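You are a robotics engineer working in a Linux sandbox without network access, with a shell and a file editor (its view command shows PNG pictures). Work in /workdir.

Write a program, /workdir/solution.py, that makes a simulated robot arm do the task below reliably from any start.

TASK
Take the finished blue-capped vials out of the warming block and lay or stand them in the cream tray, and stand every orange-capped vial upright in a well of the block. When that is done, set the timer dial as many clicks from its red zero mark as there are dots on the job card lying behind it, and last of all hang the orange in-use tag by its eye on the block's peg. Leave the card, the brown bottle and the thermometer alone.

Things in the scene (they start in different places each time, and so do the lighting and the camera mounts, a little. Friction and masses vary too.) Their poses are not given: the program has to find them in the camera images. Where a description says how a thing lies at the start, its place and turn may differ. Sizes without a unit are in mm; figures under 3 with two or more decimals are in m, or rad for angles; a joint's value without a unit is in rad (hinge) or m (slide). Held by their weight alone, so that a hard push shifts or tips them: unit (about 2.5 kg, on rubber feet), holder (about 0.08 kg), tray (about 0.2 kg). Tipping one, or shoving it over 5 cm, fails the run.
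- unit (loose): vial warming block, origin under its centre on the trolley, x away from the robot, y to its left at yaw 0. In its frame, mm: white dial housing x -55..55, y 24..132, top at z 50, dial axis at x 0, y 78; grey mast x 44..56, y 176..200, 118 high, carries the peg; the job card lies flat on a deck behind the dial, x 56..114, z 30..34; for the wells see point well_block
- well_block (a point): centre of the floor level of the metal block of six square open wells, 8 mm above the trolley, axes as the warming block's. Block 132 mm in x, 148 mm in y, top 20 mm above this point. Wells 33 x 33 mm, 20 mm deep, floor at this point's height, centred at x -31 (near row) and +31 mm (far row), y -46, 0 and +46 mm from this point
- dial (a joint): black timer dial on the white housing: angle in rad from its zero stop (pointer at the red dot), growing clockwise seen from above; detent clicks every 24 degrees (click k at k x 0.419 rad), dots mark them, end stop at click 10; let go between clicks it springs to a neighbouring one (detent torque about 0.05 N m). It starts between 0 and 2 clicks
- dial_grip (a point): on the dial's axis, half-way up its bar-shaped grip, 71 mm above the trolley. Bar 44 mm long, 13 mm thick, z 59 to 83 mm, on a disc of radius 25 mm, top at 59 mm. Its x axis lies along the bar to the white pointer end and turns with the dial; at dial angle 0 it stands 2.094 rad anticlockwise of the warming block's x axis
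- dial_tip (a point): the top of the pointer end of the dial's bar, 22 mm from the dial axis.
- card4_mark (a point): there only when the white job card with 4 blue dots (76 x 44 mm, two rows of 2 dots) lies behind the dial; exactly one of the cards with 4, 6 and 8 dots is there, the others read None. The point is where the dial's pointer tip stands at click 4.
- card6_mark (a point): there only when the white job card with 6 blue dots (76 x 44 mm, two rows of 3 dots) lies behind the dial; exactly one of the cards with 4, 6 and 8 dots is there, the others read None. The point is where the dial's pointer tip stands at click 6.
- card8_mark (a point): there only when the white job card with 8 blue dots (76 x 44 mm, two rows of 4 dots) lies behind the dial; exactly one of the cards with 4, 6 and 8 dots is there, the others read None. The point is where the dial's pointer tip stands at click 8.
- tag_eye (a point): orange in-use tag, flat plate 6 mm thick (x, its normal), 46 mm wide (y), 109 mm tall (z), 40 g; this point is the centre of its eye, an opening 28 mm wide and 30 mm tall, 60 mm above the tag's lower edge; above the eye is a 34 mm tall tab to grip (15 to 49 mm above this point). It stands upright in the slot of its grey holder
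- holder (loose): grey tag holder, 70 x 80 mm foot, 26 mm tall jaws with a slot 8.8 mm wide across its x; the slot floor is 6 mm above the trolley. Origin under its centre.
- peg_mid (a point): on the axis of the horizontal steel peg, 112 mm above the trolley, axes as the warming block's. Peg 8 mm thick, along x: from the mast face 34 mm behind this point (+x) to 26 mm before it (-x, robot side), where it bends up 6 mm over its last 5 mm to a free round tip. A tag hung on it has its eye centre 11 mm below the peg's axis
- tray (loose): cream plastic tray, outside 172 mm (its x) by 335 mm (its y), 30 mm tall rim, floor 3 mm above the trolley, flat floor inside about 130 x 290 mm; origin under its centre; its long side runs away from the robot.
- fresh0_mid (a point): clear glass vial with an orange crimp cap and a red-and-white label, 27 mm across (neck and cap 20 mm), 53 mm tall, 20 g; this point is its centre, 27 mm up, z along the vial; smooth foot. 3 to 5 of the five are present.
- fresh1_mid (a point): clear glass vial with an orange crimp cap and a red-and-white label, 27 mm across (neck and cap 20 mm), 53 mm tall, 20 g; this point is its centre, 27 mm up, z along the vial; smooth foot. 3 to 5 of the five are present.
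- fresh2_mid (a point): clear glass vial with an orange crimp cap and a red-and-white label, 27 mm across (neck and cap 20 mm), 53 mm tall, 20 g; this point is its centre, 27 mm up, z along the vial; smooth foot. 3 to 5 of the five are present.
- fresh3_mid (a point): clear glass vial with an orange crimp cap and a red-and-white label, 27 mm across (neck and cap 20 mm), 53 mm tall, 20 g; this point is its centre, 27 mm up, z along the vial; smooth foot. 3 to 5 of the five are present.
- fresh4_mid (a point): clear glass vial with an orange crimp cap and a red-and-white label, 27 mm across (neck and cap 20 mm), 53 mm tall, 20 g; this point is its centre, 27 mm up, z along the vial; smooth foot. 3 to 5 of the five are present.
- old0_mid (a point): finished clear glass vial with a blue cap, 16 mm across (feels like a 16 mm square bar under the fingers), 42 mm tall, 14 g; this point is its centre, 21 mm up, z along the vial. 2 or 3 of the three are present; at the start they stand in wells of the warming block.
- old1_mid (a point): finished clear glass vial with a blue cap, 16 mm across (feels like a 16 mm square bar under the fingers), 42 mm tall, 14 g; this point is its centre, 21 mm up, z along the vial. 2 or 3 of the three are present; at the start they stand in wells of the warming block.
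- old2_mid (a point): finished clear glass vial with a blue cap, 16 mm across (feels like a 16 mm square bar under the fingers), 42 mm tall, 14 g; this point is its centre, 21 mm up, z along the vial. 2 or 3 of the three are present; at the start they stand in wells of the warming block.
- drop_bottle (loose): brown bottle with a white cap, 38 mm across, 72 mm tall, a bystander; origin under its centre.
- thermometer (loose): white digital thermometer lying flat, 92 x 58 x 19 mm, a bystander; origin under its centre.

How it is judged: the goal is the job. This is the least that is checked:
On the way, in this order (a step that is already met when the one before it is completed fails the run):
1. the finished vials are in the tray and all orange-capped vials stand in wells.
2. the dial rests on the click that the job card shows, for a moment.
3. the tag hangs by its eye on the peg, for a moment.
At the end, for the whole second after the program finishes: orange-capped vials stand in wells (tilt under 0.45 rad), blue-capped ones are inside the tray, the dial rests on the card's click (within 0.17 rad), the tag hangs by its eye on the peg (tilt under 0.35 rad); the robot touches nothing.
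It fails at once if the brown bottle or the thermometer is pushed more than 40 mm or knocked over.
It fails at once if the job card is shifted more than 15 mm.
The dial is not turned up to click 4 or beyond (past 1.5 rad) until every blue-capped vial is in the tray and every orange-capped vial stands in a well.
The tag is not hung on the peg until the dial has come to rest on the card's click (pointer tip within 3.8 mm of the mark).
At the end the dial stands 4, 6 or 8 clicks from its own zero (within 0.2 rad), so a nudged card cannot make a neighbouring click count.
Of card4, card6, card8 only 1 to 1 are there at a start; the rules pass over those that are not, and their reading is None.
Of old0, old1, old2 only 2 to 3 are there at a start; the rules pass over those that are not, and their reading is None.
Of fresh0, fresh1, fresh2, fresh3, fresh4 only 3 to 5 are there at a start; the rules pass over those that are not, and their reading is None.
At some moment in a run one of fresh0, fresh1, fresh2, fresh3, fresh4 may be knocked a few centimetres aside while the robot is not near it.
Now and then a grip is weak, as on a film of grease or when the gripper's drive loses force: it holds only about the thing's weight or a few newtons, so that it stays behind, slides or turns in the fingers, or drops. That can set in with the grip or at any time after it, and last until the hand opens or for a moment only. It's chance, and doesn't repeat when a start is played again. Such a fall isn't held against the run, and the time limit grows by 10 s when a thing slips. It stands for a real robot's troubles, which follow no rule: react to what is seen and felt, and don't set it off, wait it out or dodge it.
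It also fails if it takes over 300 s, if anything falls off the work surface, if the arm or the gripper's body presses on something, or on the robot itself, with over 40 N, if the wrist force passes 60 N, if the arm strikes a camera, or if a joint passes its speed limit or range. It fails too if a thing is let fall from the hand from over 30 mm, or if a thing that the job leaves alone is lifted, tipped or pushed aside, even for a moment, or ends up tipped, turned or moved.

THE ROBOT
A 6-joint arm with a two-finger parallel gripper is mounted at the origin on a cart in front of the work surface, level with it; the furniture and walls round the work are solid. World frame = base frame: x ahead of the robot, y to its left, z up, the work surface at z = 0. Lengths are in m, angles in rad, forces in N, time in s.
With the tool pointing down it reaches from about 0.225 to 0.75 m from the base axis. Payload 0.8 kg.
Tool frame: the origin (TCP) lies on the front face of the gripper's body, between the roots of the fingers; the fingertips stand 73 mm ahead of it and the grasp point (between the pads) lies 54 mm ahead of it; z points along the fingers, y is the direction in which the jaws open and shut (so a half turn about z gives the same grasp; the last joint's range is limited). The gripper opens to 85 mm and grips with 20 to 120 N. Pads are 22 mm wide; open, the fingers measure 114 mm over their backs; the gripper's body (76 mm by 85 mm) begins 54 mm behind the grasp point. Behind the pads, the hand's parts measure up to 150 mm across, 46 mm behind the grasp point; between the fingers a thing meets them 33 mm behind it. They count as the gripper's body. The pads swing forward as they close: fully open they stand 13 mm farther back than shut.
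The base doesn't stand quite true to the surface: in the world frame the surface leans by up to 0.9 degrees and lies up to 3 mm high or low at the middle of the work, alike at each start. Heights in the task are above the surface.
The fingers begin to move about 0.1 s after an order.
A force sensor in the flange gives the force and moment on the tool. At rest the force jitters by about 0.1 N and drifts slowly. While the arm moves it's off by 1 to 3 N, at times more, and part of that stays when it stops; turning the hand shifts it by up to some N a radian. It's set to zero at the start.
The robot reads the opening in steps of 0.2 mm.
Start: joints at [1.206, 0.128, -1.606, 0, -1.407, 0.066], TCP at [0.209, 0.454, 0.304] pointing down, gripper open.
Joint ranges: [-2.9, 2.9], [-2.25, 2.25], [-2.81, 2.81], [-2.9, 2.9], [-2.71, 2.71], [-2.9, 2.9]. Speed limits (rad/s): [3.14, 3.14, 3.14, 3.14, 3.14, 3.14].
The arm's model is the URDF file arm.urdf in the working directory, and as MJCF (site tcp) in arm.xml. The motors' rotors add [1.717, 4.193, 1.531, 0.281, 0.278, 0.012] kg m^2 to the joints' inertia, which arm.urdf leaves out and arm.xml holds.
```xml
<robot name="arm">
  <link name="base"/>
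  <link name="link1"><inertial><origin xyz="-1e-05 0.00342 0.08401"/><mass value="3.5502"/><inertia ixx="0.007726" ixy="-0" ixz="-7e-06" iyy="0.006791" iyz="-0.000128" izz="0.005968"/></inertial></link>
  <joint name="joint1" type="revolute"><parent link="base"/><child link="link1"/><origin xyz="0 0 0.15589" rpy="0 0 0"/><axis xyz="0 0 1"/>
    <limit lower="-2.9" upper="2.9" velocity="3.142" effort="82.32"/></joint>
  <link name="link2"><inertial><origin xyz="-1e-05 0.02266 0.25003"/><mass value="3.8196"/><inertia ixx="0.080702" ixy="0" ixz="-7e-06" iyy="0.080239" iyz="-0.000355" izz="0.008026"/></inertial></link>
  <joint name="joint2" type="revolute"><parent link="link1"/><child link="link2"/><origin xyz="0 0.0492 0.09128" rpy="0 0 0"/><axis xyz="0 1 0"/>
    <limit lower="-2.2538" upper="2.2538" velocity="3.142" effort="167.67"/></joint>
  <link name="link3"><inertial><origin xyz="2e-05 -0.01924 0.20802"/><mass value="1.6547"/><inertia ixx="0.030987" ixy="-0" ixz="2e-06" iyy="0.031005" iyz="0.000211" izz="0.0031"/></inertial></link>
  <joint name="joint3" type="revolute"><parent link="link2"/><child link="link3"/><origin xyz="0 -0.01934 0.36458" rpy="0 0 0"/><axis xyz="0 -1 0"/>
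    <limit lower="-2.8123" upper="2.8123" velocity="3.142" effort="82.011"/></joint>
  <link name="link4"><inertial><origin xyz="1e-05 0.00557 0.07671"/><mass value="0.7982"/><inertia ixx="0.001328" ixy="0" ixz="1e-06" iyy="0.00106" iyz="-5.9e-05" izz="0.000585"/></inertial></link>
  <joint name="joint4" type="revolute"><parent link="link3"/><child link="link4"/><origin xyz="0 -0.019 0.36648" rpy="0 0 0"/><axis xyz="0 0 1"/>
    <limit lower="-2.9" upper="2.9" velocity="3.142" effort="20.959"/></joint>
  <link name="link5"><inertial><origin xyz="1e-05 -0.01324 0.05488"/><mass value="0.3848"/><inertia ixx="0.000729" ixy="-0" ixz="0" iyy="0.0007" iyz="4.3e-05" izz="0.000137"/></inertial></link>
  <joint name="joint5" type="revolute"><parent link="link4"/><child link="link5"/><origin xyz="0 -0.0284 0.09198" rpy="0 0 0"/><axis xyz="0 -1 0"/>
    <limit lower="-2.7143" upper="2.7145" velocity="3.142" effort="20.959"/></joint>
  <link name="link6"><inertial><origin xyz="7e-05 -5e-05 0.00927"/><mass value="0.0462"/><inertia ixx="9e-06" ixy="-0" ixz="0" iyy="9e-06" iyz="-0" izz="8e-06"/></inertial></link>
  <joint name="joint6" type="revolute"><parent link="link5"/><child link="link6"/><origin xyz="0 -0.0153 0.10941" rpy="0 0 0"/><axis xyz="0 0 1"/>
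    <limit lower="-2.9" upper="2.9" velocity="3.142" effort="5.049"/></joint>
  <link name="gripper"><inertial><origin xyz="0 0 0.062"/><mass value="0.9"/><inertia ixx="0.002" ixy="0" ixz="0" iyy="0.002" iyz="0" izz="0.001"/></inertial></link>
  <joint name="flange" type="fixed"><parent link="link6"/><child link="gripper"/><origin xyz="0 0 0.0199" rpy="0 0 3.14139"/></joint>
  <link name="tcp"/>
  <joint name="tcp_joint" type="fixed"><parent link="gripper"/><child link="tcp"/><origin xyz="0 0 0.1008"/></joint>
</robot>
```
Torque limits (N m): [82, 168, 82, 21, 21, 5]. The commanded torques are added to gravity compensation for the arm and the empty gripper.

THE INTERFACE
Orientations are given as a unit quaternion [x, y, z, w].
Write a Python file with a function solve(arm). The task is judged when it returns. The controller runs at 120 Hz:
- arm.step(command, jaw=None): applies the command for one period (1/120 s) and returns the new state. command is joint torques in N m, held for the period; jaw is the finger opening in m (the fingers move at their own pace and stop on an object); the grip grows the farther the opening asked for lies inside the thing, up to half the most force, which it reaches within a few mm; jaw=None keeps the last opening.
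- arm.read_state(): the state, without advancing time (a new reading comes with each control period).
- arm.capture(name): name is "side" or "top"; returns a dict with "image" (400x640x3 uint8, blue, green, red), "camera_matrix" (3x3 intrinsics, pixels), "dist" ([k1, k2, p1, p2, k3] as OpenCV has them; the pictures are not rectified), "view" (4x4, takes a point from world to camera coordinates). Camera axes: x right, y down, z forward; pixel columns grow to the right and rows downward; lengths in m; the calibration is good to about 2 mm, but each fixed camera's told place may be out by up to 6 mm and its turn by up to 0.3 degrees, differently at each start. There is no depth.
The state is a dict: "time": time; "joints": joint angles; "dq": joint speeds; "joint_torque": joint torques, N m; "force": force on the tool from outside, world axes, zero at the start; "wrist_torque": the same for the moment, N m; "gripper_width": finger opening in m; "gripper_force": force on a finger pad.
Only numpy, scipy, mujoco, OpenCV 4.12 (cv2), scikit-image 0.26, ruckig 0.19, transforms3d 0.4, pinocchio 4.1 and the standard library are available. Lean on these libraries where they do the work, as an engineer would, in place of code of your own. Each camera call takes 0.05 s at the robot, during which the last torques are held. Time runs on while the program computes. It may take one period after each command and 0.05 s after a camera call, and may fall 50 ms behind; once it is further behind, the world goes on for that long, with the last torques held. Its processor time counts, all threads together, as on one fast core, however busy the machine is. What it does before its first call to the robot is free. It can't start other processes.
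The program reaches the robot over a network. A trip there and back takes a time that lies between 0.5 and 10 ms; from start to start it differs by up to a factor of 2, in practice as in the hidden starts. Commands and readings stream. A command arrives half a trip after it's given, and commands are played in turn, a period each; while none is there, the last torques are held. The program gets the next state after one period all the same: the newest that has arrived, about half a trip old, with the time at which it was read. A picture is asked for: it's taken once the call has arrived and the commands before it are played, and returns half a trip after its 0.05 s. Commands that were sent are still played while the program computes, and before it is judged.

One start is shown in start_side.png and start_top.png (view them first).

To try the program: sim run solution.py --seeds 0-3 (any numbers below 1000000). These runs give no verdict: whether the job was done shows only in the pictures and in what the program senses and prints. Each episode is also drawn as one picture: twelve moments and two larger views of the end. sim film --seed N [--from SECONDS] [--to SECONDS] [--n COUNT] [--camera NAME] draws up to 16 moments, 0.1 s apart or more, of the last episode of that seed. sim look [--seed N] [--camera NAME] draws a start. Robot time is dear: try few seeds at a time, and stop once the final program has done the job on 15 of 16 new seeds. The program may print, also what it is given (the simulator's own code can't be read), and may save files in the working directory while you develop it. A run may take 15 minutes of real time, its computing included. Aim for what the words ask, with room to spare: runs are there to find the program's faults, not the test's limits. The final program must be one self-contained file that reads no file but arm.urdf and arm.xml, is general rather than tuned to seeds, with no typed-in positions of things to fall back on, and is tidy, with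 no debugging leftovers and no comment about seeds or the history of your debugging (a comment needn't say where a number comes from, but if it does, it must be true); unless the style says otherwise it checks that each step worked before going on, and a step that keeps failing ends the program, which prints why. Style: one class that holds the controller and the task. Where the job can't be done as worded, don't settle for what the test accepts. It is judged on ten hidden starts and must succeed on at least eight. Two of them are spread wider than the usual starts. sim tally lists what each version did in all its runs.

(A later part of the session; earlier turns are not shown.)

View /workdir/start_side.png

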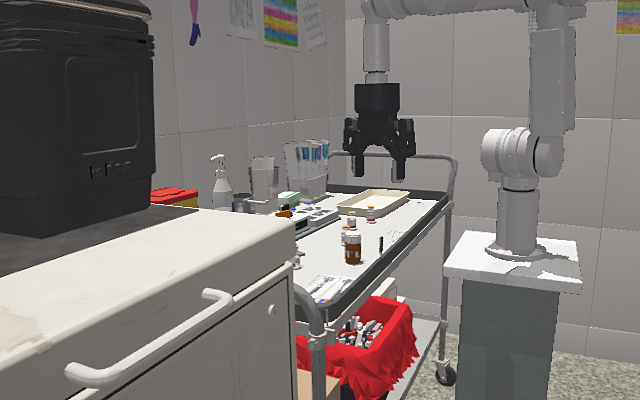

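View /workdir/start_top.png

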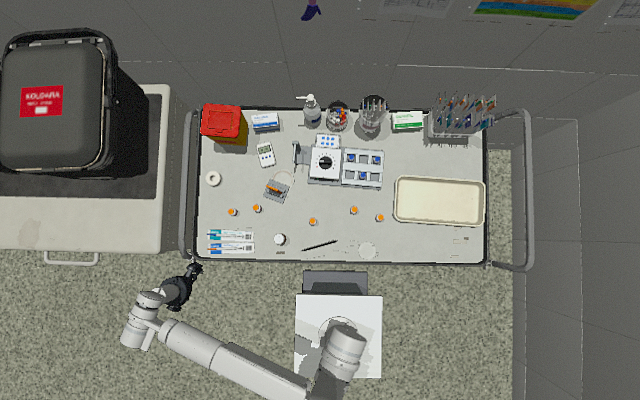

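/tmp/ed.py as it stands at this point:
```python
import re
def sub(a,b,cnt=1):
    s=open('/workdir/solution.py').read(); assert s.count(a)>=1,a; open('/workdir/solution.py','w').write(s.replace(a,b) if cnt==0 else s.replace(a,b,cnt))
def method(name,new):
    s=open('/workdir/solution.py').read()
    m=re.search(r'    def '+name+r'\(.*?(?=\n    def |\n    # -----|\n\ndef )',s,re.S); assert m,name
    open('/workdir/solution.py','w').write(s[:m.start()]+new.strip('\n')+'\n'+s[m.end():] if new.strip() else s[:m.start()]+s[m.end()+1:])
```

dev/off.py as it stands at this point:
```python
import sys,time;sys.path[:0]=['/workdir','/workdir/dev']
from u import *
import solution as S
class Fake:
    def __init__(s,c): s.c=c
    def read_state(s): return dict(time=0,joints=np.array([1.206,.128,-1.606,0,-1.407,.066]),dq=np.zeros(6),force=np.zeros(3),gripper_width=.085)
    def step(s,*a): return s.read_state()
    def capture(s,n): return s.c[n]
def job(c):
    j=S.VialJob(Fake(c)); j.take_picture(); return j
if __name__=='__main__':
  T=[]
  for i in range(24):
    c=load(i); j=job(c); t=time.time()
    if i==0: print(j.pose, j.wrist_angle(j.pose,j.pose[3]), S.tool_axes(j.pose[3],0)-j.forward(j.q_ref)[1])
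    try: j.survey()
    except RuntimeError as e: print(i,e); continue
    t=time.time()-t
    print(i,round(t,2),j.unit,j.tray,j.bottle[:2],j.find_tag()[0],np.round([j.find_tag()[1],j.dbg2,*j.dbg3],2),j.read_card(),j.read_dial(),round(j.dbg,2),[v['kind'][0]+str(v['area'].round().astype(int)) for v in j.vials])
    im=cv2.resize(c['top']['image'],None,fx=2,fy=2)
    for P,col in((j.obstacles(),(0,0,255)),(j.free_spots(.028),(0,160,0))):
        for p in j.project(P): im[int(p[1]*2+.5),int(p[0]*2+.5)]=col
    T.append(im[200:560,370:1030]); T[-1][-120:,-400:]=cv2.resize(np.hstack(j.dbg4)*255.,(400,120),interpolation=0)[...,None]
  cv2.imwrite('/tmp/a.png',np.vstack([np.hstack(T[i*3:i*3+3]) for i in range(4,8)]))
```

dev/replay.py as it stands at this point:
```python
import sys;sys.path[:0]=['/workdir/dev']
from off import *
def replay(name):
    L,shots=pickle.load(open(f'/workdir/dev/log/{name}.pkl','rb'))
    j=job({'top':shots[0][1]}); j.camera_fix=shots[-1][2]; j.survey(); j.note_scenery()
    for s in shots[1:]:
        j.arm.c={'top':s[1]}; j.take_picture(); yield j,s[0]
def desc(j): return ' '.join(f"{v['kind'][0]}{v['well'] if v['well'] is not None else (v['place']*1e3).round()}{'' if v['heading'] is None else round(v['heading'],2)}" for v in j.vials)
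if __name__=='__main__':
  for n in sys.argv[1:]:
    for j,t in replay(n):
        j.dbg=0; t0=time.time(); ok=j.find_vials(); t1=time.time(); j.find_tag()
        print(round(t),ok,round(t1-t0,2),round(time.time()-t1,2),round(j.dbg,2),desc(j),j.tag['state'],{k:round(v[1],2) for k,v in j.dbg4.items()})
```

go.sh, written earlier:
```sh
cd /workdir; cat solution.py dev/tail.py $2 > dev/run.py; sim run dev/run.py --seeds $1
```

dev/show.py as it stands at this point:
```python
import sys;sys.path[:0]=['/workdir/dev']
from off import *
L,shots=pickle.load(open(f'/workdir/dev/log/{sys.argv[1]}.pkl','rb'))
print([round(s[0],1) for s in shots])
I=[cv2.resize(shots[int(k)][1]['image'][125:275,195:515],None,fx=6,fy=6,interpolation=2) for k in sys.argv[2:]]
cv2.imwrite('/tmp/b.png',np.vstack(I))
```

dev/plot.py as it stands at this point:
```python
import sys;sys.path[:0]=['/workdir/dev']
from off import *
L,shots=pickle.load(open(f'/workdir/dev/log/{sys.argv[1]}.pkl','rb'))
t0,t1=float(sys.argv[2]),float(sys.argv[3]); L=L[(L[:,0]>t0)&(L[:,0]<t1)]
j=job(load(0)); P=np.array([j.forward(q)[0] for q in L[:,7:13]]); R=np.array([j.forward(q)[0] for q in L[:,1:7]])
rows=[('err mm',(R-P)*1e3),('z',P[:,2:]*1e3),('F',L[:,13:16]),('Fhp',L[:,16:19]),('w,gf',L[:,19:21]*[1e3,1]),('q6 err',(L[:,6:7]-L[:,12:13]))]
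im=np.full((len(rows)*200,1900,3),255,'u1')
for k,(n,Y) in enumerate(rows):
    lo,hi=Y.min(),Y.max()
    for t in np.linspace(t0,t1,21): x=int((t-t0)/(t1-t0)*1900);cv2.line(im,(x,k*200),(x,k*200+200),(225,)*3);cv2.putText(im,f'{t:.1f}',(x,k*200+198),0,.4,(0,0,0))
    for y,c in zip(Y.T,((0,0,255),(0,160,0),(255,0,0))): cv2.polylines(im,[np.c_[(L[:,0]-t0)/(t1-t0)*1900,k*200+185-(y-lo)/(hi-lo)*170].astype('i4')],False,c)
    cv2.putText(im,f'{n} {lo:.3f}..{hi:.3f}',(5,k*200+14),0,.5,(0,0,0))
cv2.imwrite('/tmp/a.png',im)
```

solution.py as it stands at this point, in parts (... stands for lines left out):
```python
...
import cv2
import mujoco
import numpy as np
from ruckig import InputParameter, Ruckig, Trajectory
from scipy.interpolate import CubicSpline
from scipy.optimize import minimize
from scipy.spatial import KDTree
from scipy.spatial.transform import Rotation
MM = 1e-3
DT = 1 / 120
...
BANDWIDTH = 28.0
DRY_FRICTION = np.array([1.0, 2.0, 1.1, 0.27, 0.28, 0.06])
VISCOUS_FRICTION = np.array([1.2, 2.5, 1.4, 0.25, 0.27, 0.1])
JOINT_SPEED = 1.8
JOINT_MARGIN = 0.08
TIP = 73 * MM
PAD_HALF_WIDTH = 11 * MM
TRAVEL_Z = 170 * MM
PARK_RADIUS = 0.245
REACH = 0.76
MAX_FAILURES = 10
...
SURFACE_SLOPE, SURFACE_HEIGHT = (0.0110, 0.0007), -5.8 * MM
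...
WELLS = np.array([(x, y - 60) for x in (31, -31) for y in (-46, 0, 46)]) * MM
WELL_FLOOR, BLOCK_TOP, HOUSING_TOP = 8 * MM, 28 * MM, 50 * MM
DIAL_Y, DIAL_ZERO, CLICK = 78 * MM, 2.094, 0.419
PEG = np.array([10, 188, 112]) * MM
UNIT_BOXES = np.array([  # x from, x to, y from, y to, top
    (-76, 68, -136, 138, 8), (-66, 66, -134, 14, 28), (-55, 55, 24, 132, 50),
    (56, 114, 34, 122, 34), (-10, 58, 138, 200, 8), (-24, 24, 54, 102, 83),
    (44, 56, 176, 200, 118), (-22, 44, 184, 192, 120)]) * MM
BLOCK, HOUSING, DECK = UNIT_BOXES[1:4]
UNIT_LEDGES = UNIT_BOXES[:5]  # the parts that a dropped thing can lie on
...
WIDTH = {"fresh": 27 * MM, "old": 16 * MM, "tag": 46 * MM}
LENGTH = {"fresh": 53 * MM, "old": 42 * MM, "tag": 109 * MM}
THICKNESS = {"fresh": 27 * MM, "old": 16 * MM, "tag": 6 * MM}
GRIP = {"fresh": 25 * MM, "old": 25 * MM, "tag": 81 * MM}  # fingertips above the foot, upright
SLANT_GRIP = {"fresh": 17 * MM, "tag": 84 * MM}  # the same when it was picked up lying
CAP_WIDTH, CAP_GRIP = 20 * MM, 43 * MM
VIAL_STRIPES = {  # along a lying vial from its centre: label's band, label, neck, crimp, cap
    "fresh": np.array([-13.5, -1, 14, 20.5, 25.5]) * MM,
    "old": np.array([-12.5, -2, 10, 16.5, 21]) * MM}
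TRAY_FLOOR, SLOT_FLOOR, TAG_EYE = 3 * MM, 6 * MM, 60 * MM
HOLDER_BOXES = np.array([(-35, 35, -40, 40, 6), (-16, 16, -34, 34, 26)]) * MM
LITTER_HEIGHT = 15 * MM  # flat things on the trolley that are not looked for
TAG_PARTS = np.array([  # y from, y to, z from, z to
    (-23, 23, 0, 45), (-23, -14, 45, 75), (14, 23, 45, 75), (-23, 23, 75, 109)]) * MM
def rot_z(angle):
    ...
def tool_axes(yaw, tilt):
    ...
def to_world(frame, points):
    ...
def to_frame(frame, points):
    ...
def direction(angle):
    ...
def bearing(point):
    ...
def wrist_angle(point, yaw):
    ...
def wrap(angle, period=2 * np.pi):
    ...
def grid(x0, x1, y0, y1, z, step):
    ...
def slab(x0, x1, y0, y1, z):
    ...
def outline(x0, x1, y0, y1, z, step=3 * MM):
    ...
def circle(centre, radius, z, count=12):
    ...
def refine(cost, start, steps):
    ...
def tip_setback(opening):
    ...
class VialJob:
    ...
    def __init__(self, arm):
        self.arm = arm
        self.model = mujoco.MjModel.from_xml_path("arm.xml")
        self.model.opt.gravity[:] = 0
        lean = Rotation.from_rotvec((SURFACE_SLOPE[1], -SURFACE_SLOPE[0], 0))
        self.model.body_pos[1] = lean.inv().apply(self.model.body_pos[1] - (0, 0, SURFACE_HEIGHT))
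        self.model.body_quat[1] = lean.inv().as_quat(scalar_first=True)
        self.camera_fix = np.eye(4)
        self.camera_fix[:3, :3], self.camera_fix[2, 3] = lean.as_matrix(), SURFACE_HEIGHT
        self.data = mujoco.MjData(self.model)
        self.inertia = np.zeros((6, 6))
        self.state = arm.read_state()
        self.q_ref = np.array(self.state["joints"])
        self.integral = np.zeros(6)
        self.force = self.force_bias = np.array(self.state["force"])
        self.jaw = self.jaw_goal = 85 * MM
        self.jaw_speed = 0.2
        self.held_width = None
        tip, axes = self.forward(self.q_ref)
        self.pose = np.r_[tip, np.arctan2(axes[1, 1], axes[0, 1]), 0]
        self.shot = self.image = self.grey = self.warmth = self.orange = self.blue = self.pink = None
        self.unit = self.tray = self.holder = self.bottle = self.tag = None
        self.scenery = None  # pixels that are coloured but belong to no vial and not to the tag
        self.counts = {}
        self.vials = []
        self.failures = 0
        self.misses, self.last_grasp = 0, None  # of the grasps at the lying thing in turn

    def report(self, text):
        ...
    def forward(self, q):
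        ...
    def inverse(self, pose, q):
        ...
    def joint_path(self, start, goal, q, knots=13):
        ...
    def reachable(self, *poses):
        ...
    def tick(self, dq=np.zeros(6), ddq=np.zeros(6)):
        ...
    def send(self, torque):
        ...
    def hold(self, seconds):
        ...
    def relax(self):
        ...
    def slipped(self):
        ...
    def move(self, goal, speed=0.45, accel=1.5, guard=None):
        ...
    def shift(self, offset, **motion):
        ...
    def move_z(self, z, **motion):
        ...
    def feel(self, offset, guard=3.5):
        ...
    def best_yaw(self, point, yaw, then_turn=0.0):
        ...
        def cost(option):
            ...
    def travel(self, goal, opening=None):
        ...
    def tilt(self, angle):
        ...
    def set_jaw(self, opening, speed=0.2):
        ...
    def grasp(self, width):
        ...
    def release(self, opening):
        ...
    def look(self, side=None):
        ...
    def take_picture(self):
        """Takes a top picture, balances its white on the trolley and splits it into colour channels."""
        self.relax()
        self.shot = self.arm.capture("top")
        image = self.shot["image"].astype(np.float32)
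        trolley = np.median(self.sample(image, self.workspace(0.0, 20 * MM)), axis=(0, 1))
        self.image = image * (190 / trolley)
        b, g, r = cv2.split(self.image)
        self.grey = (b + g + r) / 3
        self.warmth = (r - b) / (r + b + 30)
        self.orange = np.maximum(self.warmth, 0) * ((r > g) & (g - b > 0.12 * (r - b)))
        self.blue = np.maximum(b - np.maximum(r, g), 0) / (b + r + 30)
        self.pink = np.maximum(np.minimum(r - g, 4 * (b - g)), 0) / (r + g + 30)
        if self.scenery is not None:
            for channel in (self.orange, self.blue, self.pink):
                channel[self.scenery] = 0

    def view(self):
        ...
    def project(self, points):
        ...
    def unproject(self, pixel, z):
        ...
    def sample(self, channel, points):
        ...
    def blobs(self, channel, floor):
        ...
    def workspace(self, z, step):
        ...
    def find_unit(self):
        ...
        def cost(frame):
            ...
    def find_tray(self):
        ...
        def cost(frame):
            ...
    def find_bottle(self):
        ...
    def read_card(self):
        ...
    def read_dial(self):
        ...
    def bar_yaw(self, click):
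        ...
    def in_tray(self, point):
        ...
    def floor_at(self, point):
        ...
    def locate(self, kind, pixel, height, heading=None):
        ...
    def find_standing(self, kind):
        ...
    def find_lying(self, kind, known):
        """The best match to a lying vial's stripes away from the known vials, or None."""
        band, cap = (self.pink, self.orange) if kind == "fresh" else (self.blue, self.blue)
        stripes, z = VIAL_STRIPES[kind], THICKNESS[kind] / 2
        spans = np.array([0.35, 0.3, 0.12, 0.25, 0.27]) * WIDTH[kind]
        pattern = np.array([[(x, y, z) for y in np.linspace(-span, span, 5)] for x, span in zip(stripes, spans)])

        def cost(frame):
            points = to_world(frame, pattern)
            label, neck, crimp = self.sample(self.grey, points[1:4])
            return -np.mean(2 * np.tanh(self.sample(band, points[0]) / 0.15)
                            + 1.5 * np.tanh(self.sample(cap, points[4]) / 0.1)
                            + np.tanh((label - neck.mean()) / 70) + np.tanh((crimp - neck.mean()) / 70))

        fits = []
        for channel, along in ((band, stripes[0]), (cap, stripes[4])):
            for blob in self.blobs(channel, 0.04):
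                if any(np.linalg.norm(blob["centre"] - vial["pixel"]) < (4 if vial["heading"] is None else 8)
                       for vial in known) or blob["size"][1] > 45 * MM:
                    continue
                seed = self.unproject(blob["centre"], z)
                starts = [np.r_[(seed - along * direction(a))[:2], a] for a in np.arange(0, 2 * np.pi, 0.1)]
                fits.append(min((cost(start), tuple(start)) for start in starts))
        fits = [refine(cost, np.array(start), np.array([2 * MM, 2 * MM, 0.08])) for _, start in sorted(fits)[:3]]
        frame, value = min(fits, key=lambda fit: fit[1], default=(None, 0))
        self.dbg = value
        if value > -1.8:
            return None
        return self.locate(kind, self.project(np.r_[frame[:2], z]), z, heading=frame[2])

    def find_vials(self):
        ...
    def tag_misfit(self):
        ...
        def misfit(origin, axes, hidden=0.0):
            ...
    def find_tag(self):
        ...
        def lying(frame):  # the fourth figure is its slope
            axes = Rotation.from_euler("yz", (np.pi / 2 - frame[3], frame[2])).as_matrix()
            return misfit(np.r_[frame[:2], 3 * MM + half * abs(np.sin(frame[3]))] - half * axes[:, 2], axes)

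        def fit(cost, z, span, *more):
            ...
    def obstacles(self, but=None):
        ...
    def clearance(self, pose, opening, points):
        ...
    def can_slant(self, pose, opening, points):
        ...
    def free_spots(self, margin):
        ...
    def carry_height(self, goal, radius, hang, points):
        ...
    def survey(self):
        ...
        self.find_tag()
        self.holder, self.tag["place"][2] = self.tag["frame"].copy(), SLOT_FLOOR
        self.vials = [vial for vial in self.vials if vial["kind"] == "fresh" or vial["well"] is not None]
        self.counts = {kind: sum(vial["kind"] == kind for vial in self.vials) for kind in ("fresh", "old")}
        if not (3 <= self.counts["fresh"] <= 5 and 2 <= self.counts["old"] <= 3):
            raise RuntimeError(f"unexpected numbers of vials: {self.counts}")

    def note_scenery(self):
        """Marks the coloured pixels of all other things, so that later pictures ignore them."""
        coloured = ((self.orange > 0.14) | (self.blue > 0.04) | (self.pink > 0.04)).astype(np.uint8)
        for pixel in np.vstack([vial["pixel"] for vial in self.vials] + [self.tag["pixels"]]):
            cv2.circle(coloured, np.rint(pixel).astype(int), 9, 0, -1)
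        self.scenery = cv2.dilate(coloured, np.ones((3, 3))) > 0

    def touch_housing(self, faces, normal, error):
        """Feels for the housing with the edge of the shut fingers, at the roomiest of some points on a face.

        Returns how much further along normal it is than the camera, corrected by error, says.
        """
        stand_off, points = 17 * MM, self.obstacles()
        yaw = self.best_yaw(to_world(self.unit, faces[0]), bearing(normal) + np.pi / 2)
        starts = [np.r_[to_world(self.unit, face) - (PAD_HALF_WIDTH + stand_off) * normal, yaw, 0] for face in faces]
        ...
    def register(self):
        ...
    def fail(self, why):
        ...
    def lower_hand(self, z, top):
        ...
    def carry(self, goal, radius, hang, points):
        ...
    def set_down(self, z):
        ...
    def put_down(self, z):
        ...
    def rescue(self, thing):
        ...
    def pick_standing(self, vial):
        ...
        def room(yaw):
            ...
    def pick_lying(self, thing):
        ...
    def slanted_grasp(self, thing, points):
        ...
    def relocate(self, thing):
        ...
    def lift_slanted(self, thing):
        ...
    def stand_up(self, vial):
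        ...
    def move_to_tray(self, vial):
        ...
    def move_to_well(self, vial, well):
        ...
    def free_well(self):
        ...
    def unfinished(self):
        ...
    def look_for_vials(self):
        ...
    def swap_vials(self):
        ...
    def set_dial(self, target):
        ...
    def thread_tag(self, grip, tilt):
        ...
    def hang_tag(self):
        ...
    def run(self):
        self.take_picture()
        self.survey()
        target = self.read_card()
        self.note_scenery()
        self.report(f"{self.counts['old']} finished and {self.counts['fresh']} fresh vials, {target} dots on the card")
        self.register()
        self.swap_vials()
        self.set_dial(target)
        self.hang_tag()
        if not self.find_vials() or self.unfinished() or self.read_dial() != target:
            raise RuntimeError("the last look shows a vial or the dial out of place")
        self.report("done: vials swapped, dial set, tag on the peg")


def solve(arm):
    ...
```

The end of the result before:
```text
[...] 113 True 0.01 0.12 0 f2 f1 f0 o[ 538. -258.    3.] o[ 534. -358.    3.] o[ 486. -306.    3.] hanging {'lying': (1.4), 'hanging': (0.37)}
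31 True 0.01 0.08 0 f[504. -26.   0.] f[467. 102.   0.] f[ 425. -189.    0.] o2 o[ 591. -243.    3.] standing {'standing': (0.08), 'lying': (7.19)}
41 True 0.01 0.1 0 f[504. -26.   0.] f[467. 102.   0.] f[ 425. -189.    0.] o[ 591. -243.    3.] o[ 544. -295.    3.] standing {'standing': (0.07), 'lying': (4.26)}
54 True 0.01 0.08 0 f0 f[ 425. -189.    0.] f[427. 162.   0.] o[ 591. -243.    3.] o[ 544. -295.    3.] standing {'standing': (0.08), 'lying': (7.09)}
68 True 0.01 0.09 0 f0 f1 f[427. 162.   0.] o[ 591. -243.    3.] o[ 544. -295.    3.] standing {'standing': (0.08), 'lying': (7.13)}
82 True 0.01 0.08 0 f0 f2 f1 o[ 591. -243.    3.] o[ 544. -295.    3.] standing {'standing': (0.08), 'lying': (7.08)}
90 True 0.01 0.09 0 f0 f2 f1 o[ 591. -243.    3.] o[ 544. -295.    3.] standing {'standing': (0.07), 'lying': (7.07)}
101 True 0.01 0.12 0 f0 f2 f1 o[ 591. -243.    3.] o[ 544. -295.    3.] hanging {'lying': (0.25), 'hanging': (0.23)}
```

```bash
cd /workdir; cat > /tmp/p.py <<'E'
from ed import *
sub('''        self.blue = np.maximum(b - np.maximum(r, g), 0) / (b + r + 30)
''','''        blue = np.maximum(b - np.maximum(r, g), 0) / (b + r + 30)
        self.blue = np.maximum(blue - np.minimum(cv2.blur(blue, (15, 15)), 0.04), 0)
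''')
sub('''            for channel in (self.orange, self.blue, self.pink):
                channel[self.scenery] = 0
''','''            for channel, mask in zip((self.orange, self.blue, self.pink), self.scenery):
                channel[mask] = 0
''')
method('note_scenery','''
    def note_scenery(self):
        """Marks the coloured pixels of all other things, so that later pictures ignore them."""
        self.scenery = []
        for coloured in (self.orange > 0.2, self.blue > 0.08, self.pink > 0.06):
            mask = coloured.astype(np.uint8)
            for pixel in np.vstack([vial["pixel"] for vial in self.vials] + [self.tag["pixels"]]):
                cv2.circle(mask, np.rint(pixel).astype(int), 7, 0, -1)
            self.scenery.append(cv2.dilate(mask, np.ones((3, 3))) > 0)
''')
sub('''            axes = Rotation.from_euler("yz", (np.pi / 2 - frame[3], frame[2])).as_matrix()
            return misfit(np.r_[frame[:2], 3 * MM + half * abs(np.sin(frame[3]))] - half * axes[:, 2], axes)''','''            slope = np.clip(frame[3], -0.9, 0.9)
            axes = Rotation.from_euler("yz", (np.pi / 2 - slope, frame[2])).as_matrix()
            return misfit(np.r_[frame[:2], 3 * MM + half * abs(np.sin(slope))] - half * axes[:, 2], axes)''')
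E
PYTHONPATH=/tmp python /tmp/p.py; cat > /tmp/p.py <<'E'
import sys;sys.path[:0]=['/workdir/dev']
from off import *
T=[]
for i in range(24):
    c=load(i);j=job(c);j.survey();k=j.read_card();j.note_scenery();j.take_picture();ok=j.find_vials()
    r=[]
    for kind in('fresh','old'): j.find_lying(kind,j.vials); r.append(round(float(j.dbg),2))
    j.find_tag()
    print(i,ok,k,j.counts,r,j.tag['state'],[round(float(v[1]),2) for v in j.dbg4.values()],len(j.free_spots(.08)))
    im=c['top']['image'].copy()
    for m,col in zip(j.scenery,((0,255,255),(255,255,0),(255,0,255))): im[m]=col
    im[j.blue>.04]=(0,255,0)
    T.append(im[100:280,185:515])
cv2.imwrite('/tmp/a.png',np.vstack([np.hstack(T[i*6:i*6+6]) for i in range(4)]))
E
python /tmp/p.py
```

View /tmp/a.png

```text
0 True 8 {'fresh': 3, 'old': 3} [-1.75, -2.27] standing [0.09, 1.91] 60
1 True 6 {'fresh': 3, 'old': 2} [-1.97, -1.85] standing [0.08, 7.25] 60
2 True 8 {'fresh': 3, 'old': 3} [-1.64, -2.1] standing [0.1, 1.5] 60
3 True 8 {'fresh': 4, 'old': 2} [-2.13, -2.14] standing [0.12, 7.5] 60
4 True 8 {'fresh': 4, 'old': 2} [-1.8, -2.51] standing [0.1, 1.0] 60
5 True 8 {'fresh': 5, 'old': 2} [-2.1, -2.29] standing [0.11, 1.56] 60
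6 True 4 {'fresh': 3, 'old': 2} [-1.9, -2.0] standing [0.12, 1.0] 60
7 True 4 {'fresh': 3, 'old': 2} [-1.9, -1.97] standing [0.1, 3.33] 60
8 True 6 {'fresh': 3, 'old': 3} [-2.1, -2.48] standing [0.1, 5.18] 60
9 True 4 {'fresh': 3, 'old': 3} [-2.08, -1.78] standing [0.12, 2.59] 60
10 True 8 {'fresh': 3, 'old': 3} [-1.42, -2.02] standing [0.07, 1.72] 60
11 True 8 {'fresh': 5, 'old': 3} [-2.23, -2.62] standing [0.07, 1.86] 60
12 True 6 {'fresh': 4, 'old': 2} [-2.08, -2.05] standing [0.06, 1.76] 60
13 True 4 {'fresh': 3, 'old': 2} [-2.09, -2.33] standing [0.06, 1.99] 60
14 True 8 {'fresh': 3, 'old': 3} [-2.32, -2.32] standing [0.06, 2.89] 60
15 True 8 {'fresh': 4, 'old': 2} [-2.01, 0.0] standing [0.21, 1.87] 60
16 True 6 {'fresh': 4, 'old': 3} [-2.16, -2.49] standing [0.11, 3.53] 60
17 True 6 {'fresh': 3, 'old': 3} [-1.94, -2.23] standing [0.1, 1.62] 60
18 True 6 {'fresh': 4, 'old': 3} [-2.14, -2.52] standing [0.09, 1.77] 60
19 True 4 {'fresh': 3, 'old': 2} [-2.02, -1.78] standing [0.12, 1.96] 60
20 True 4 {'fresh': 4, 'old': 3} [-2.11, -2.17] standing [0.02, 1.72] 60
21 True 6 {'fresh': 5, 'old': 3} [-1.87, -1.7] standing [0.05, 1.0] 60
22 True 6 {'fresh': 3, 'old': 3} [-2.25, -2.41] standing [0.09, 2.19] 60
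23 True 8 {'fresh': 5, 'old': 2} [-2.55, -2.22] standing [0.08, 1.6] 60
```

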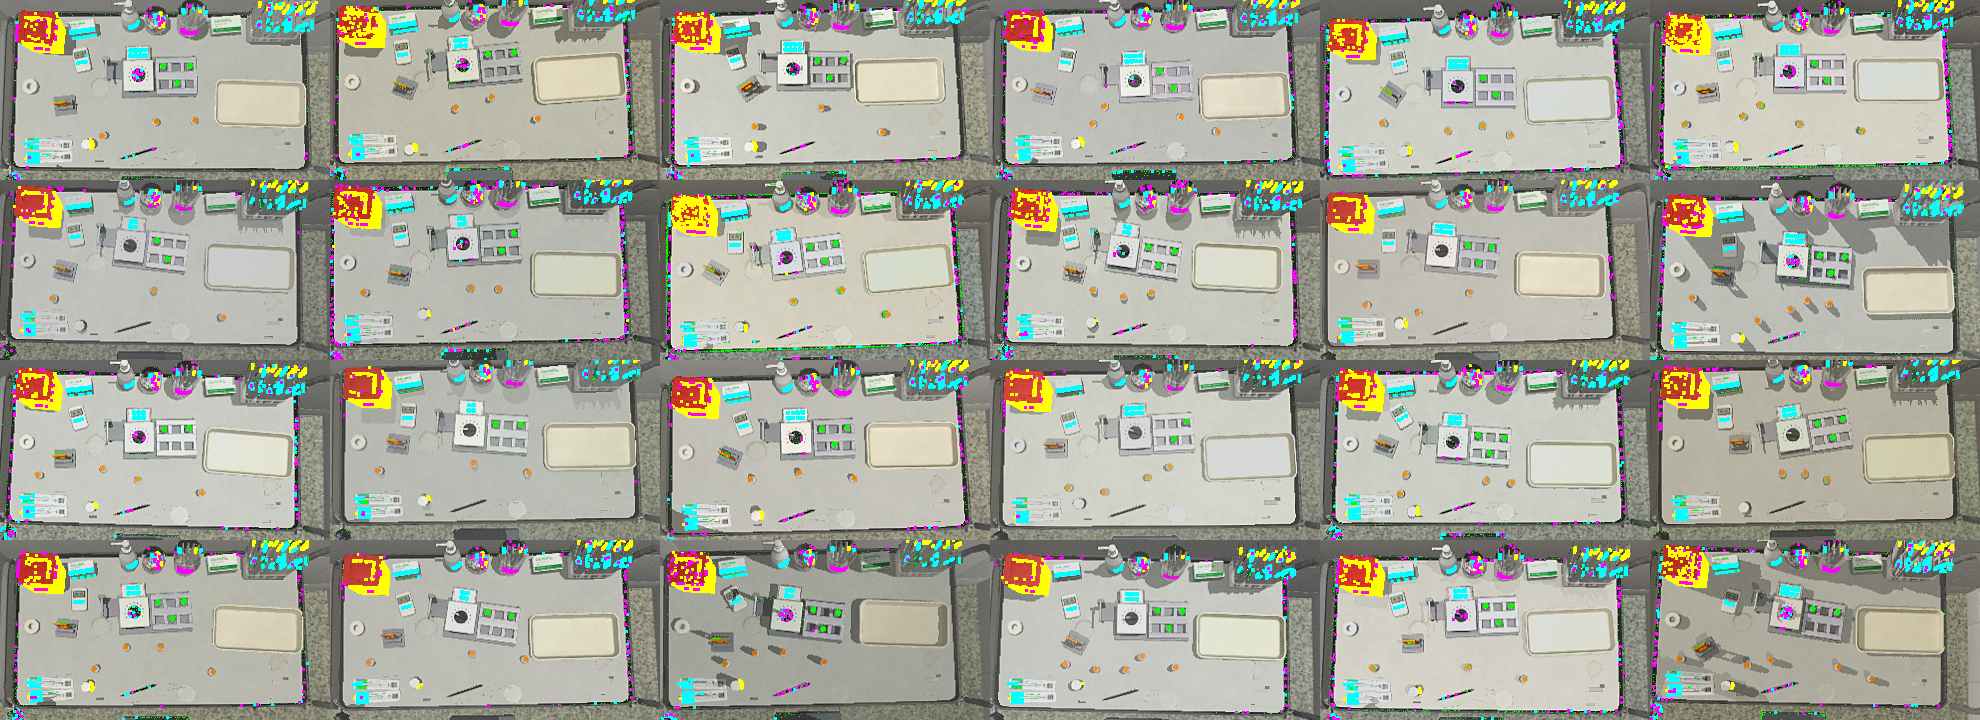

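```bash
cd /workdir; cat > /tmp/p.py <<'E'
from ed import *
sub('''        fits = []
        for channel, along''','''        fits, change = [], cv2.blur(np.abs(self.image - self.first_image).max(-1), (3, 3))
        for channel, along''')
sub("for blob in self.blobs(channel, 0.04):","for blob in self.blobs(channel * (change > 15), 0.04):")
sub("value > -1.8","value > -2.3")
sub('''        self.scenery = []
''','''        self.first_image, self.scenery = self.image, []
''')
sub("        self.counts = {}\n","        self.first_image = None\n        self.counts = {}\n")
E
PYTHONPATH=/tmp python /tmp/p.py; python dev/replay.py lying1 | cut -c1-200
cat > dev/t2.py <<'E'
class Test(Logged):
    def topple(s, xy, heading, z=0.0, t=.9, h=.075):
        s.move_z(0.17, speed=.2)
        yaw=s.best_yaw(xy,heading-np.pi/2); sg=np.sign(np.cos(yaw+np.pi/2-heading))
        s.move(np.r_[xy,0.17,yaw,0]); s.tilt(-sg*t)
        s.move_z(z+h,speed=.15,guard=8); s.feel((0,0,-0.07),guard=3); s.release(0.05); s.hold(.5)
        s.look(); s.find_vials(); s.report(f'toppled {s.dbg}')
    def swap_vials(s):
        s.look_for_vials()
        def get(k): return [v for v in s.vials if v['kind']==k and v['heading'] is None]
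        s.pick_standing(get('old')[0]); s.topple(to_world(s.unit,(0,-.06,0))[:2],-1.5,.028)
        for xy,h in (((.40,-.32),1.0),((.39,-.06),.3)):
            s.pick_standing(min(get('fresh'),key=lambda v:v['place'][1])); s.topple(xy,h)
        super().swap_vials()
    def hang_tag(s):
        s.find_tag(); p=s.tag['place']+(0,0,.081)
        s.travel(np.r_[p,s.best_yaw(p,s.tag['frame'][2])],opening=.03); s.lower_hand(p[2],.115); s.grasp(.006)
        s.move_z(.17,speed=.1); s.move(np.r_[.43,.1,.17,s.best_yaw((.43,.1),1.4),0]);s.move(np.r_[s.pose[:4],.4]); s.move_z(.1,speed=.1,guard=6); s.feel((0,0,-.06)); s.release(.06); s.hold(1); s.look()
        super().hang_tag()
E
bash dev/go.sh 2 dev/t2.py | tee /tmp/o
```

```text
22 True 0.15 0.12 -4.25 f[473. -16.   0.] f[411. 228.   0.] f[ 377. -235.    0.] o2 o4 o[ 378. -124.    0.]2.07 standing {'standing': np.float64(0.09), 'lying': np.float64(1.47)}
36 True 0.35 0.12 -3.99 f[473. -16.   0.] f[411. 228.   0.] f[ 377. -235.    0.] o4 o[ 378. -124.    0.]2.08 o[ 563. -314.    3.]1.53 standing {'standing': np.float64(0.1), 'lying': np.float64(1.49)}
49 True 0.63 0.13 -3.99 f[473. -16.   0.] f[411. 228.   0.] f[ 377. -235.    0.] o[611. -27.  28.]1.59 o[ 378. -124.    0.]2.08 o[ 563. -314.    3.]1.56 standing {'standing': np.float64(0.1), 'lying':
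64 True 0.57 0.13 -3.99 f[446.  18.   0.] f[411. 228.   0.] f[ 402. -318.    0.]4.98 o[611. -27.  28.]1.62 o[ 378. -124.    0.]2.08 o[ 563. -314.    3.]1.55 standing {'standing': np.float64(0.1), 'lyi
seed 2: ran (225.47 s, 1.82 s of it while the program computed)
  peaks (forces smoothed over 0.04 s; joint_speed as a share of its limit): {'wrist_N': 11.36, 'joint_speed': 0.58}
  printed:
    Traceback (most recent call last):
      File "/workdir/dev/run.py", line 1137, in solve
        try: job.run()
             ~~~~~~~^^
      File "/workdir/dev/run.py", line 1112, in run
        self.hang_tag()
        ~~~~~~~~~~~~~^^
      File "/workdir/dev/run.py", line 1160, in hang_tag
        super().hang_tag()
        ~~~~~~~~~~~~~~~~^^
      File "/workdir/dev/run.py", line 1101, in hang_tag
        self.fail("the tag is not on the peg yet")
        ~~~~~~~~~^^^^^^^^^^^^^^^^^^^^^^^^^^^^^^^^^
      File "/workdir/dev/run.py", line 788, in fail
        raise RuntimeError(f"too many failed steps, the last one: {why}")
    RuntimeError: too many failed steps, the last one: the tag is not on the peg yet
       0.1 s  3 finished and 3 fresh vials, 8 dots on the card
       9.3 s  the camera was off by [-5.6 -1.6] mm
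      24.6 s  toppled -4.945839881896973
      40.3 s  toppled -4.974652290344238
      56.2 s  toppled -4.944830894470215
      56.5 s  6 to go: standing old vial at [577. -51.   8.] mm
      66.1 s  5 to go: lying old vial at [615. -53.  28.] mm
      76.5 s  4 to go: standing old vial at [647.  -7.   8.] mm
      83.7 s  that vial is not in its place yet
      83.7 s  4 to go: standing old vial at [647.  -7.   8.] mm
      94.6 s  3 to go: lying fresh vial at [373. -22.   0.] mm
     108.4 s  that vial is not in its place yet
     108.4 s  3 to go: standing fresh vial at [ 403. -103.    0.] mm
     121.5 s  2 to go: lying fresh vial at [ 405. -308.    0.] mm
     135.2 s  that vial is not in its place yet
     135.2 s  2 to go: standing fresh vial at [ 341. -264.    0.] mm
     148.7 s  1 to go: standing fresh vial at [411. 228.   0.] mm
     165.1 s  turning the dial from click 1 to 8
     185.2 s  fetching the standing tag at [385. 109.   0.] mm
     188.1 s  the hand shut to 0.6 mm instead of 6 mm
     190.1 s  the tag is not on the peg yet
     190.1 s  fetching the standing tag at [384. 110.   0.] mm
     193.0 s  the hand shut to 0.6 mm instead of 6 mm
     194.9 s  the tag is not on the peg yet
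     194.9 s  fetching the standing tag at [385. 109.   0.] mm
     197.8 s  the hand shut to 0.6 mm instead of 6 mm
     199.8 s  the tag is not on the peg yet
     199.8 s  fetching the standing tag at [385. 109.   0.] mm
     202.7 s  the hand shut to 0.6 mm instead of 6 mm
     204.6 s  the tag is not on the peg yet
     204.6 s  fetching the standing tag at [385. 109.   0.] mm
     207.5 s  the hand shut to 0.6 mm instead of 6 mm
     209.4 s  the tag is not on the peg yet
     209.4 s  fetching the standing tag at [385. 110.   0.] mm
     212.4 s  the hand shut to 0.6 mm instead of 6 mm
     214.3 s  the tag is not on the peg yet
     214.3 s  fetching the standing tag at [385. 109.   0.] mm
     217.2 s  the hand shut to 0.6 mm instead of 6 mm
     219.2 s  the tag is not on the peg yet
     219.2 s  fetching the standing tag at [385. 109.   0.] mm
     222.1 s  the hand shut to 0.6 mm instead of 6 mm
     224.0 s  the tag is not on the peg yet
    log 102499728
seed 2 drawn, picture: /workdir/pics/film_33_2.png
1 run
```

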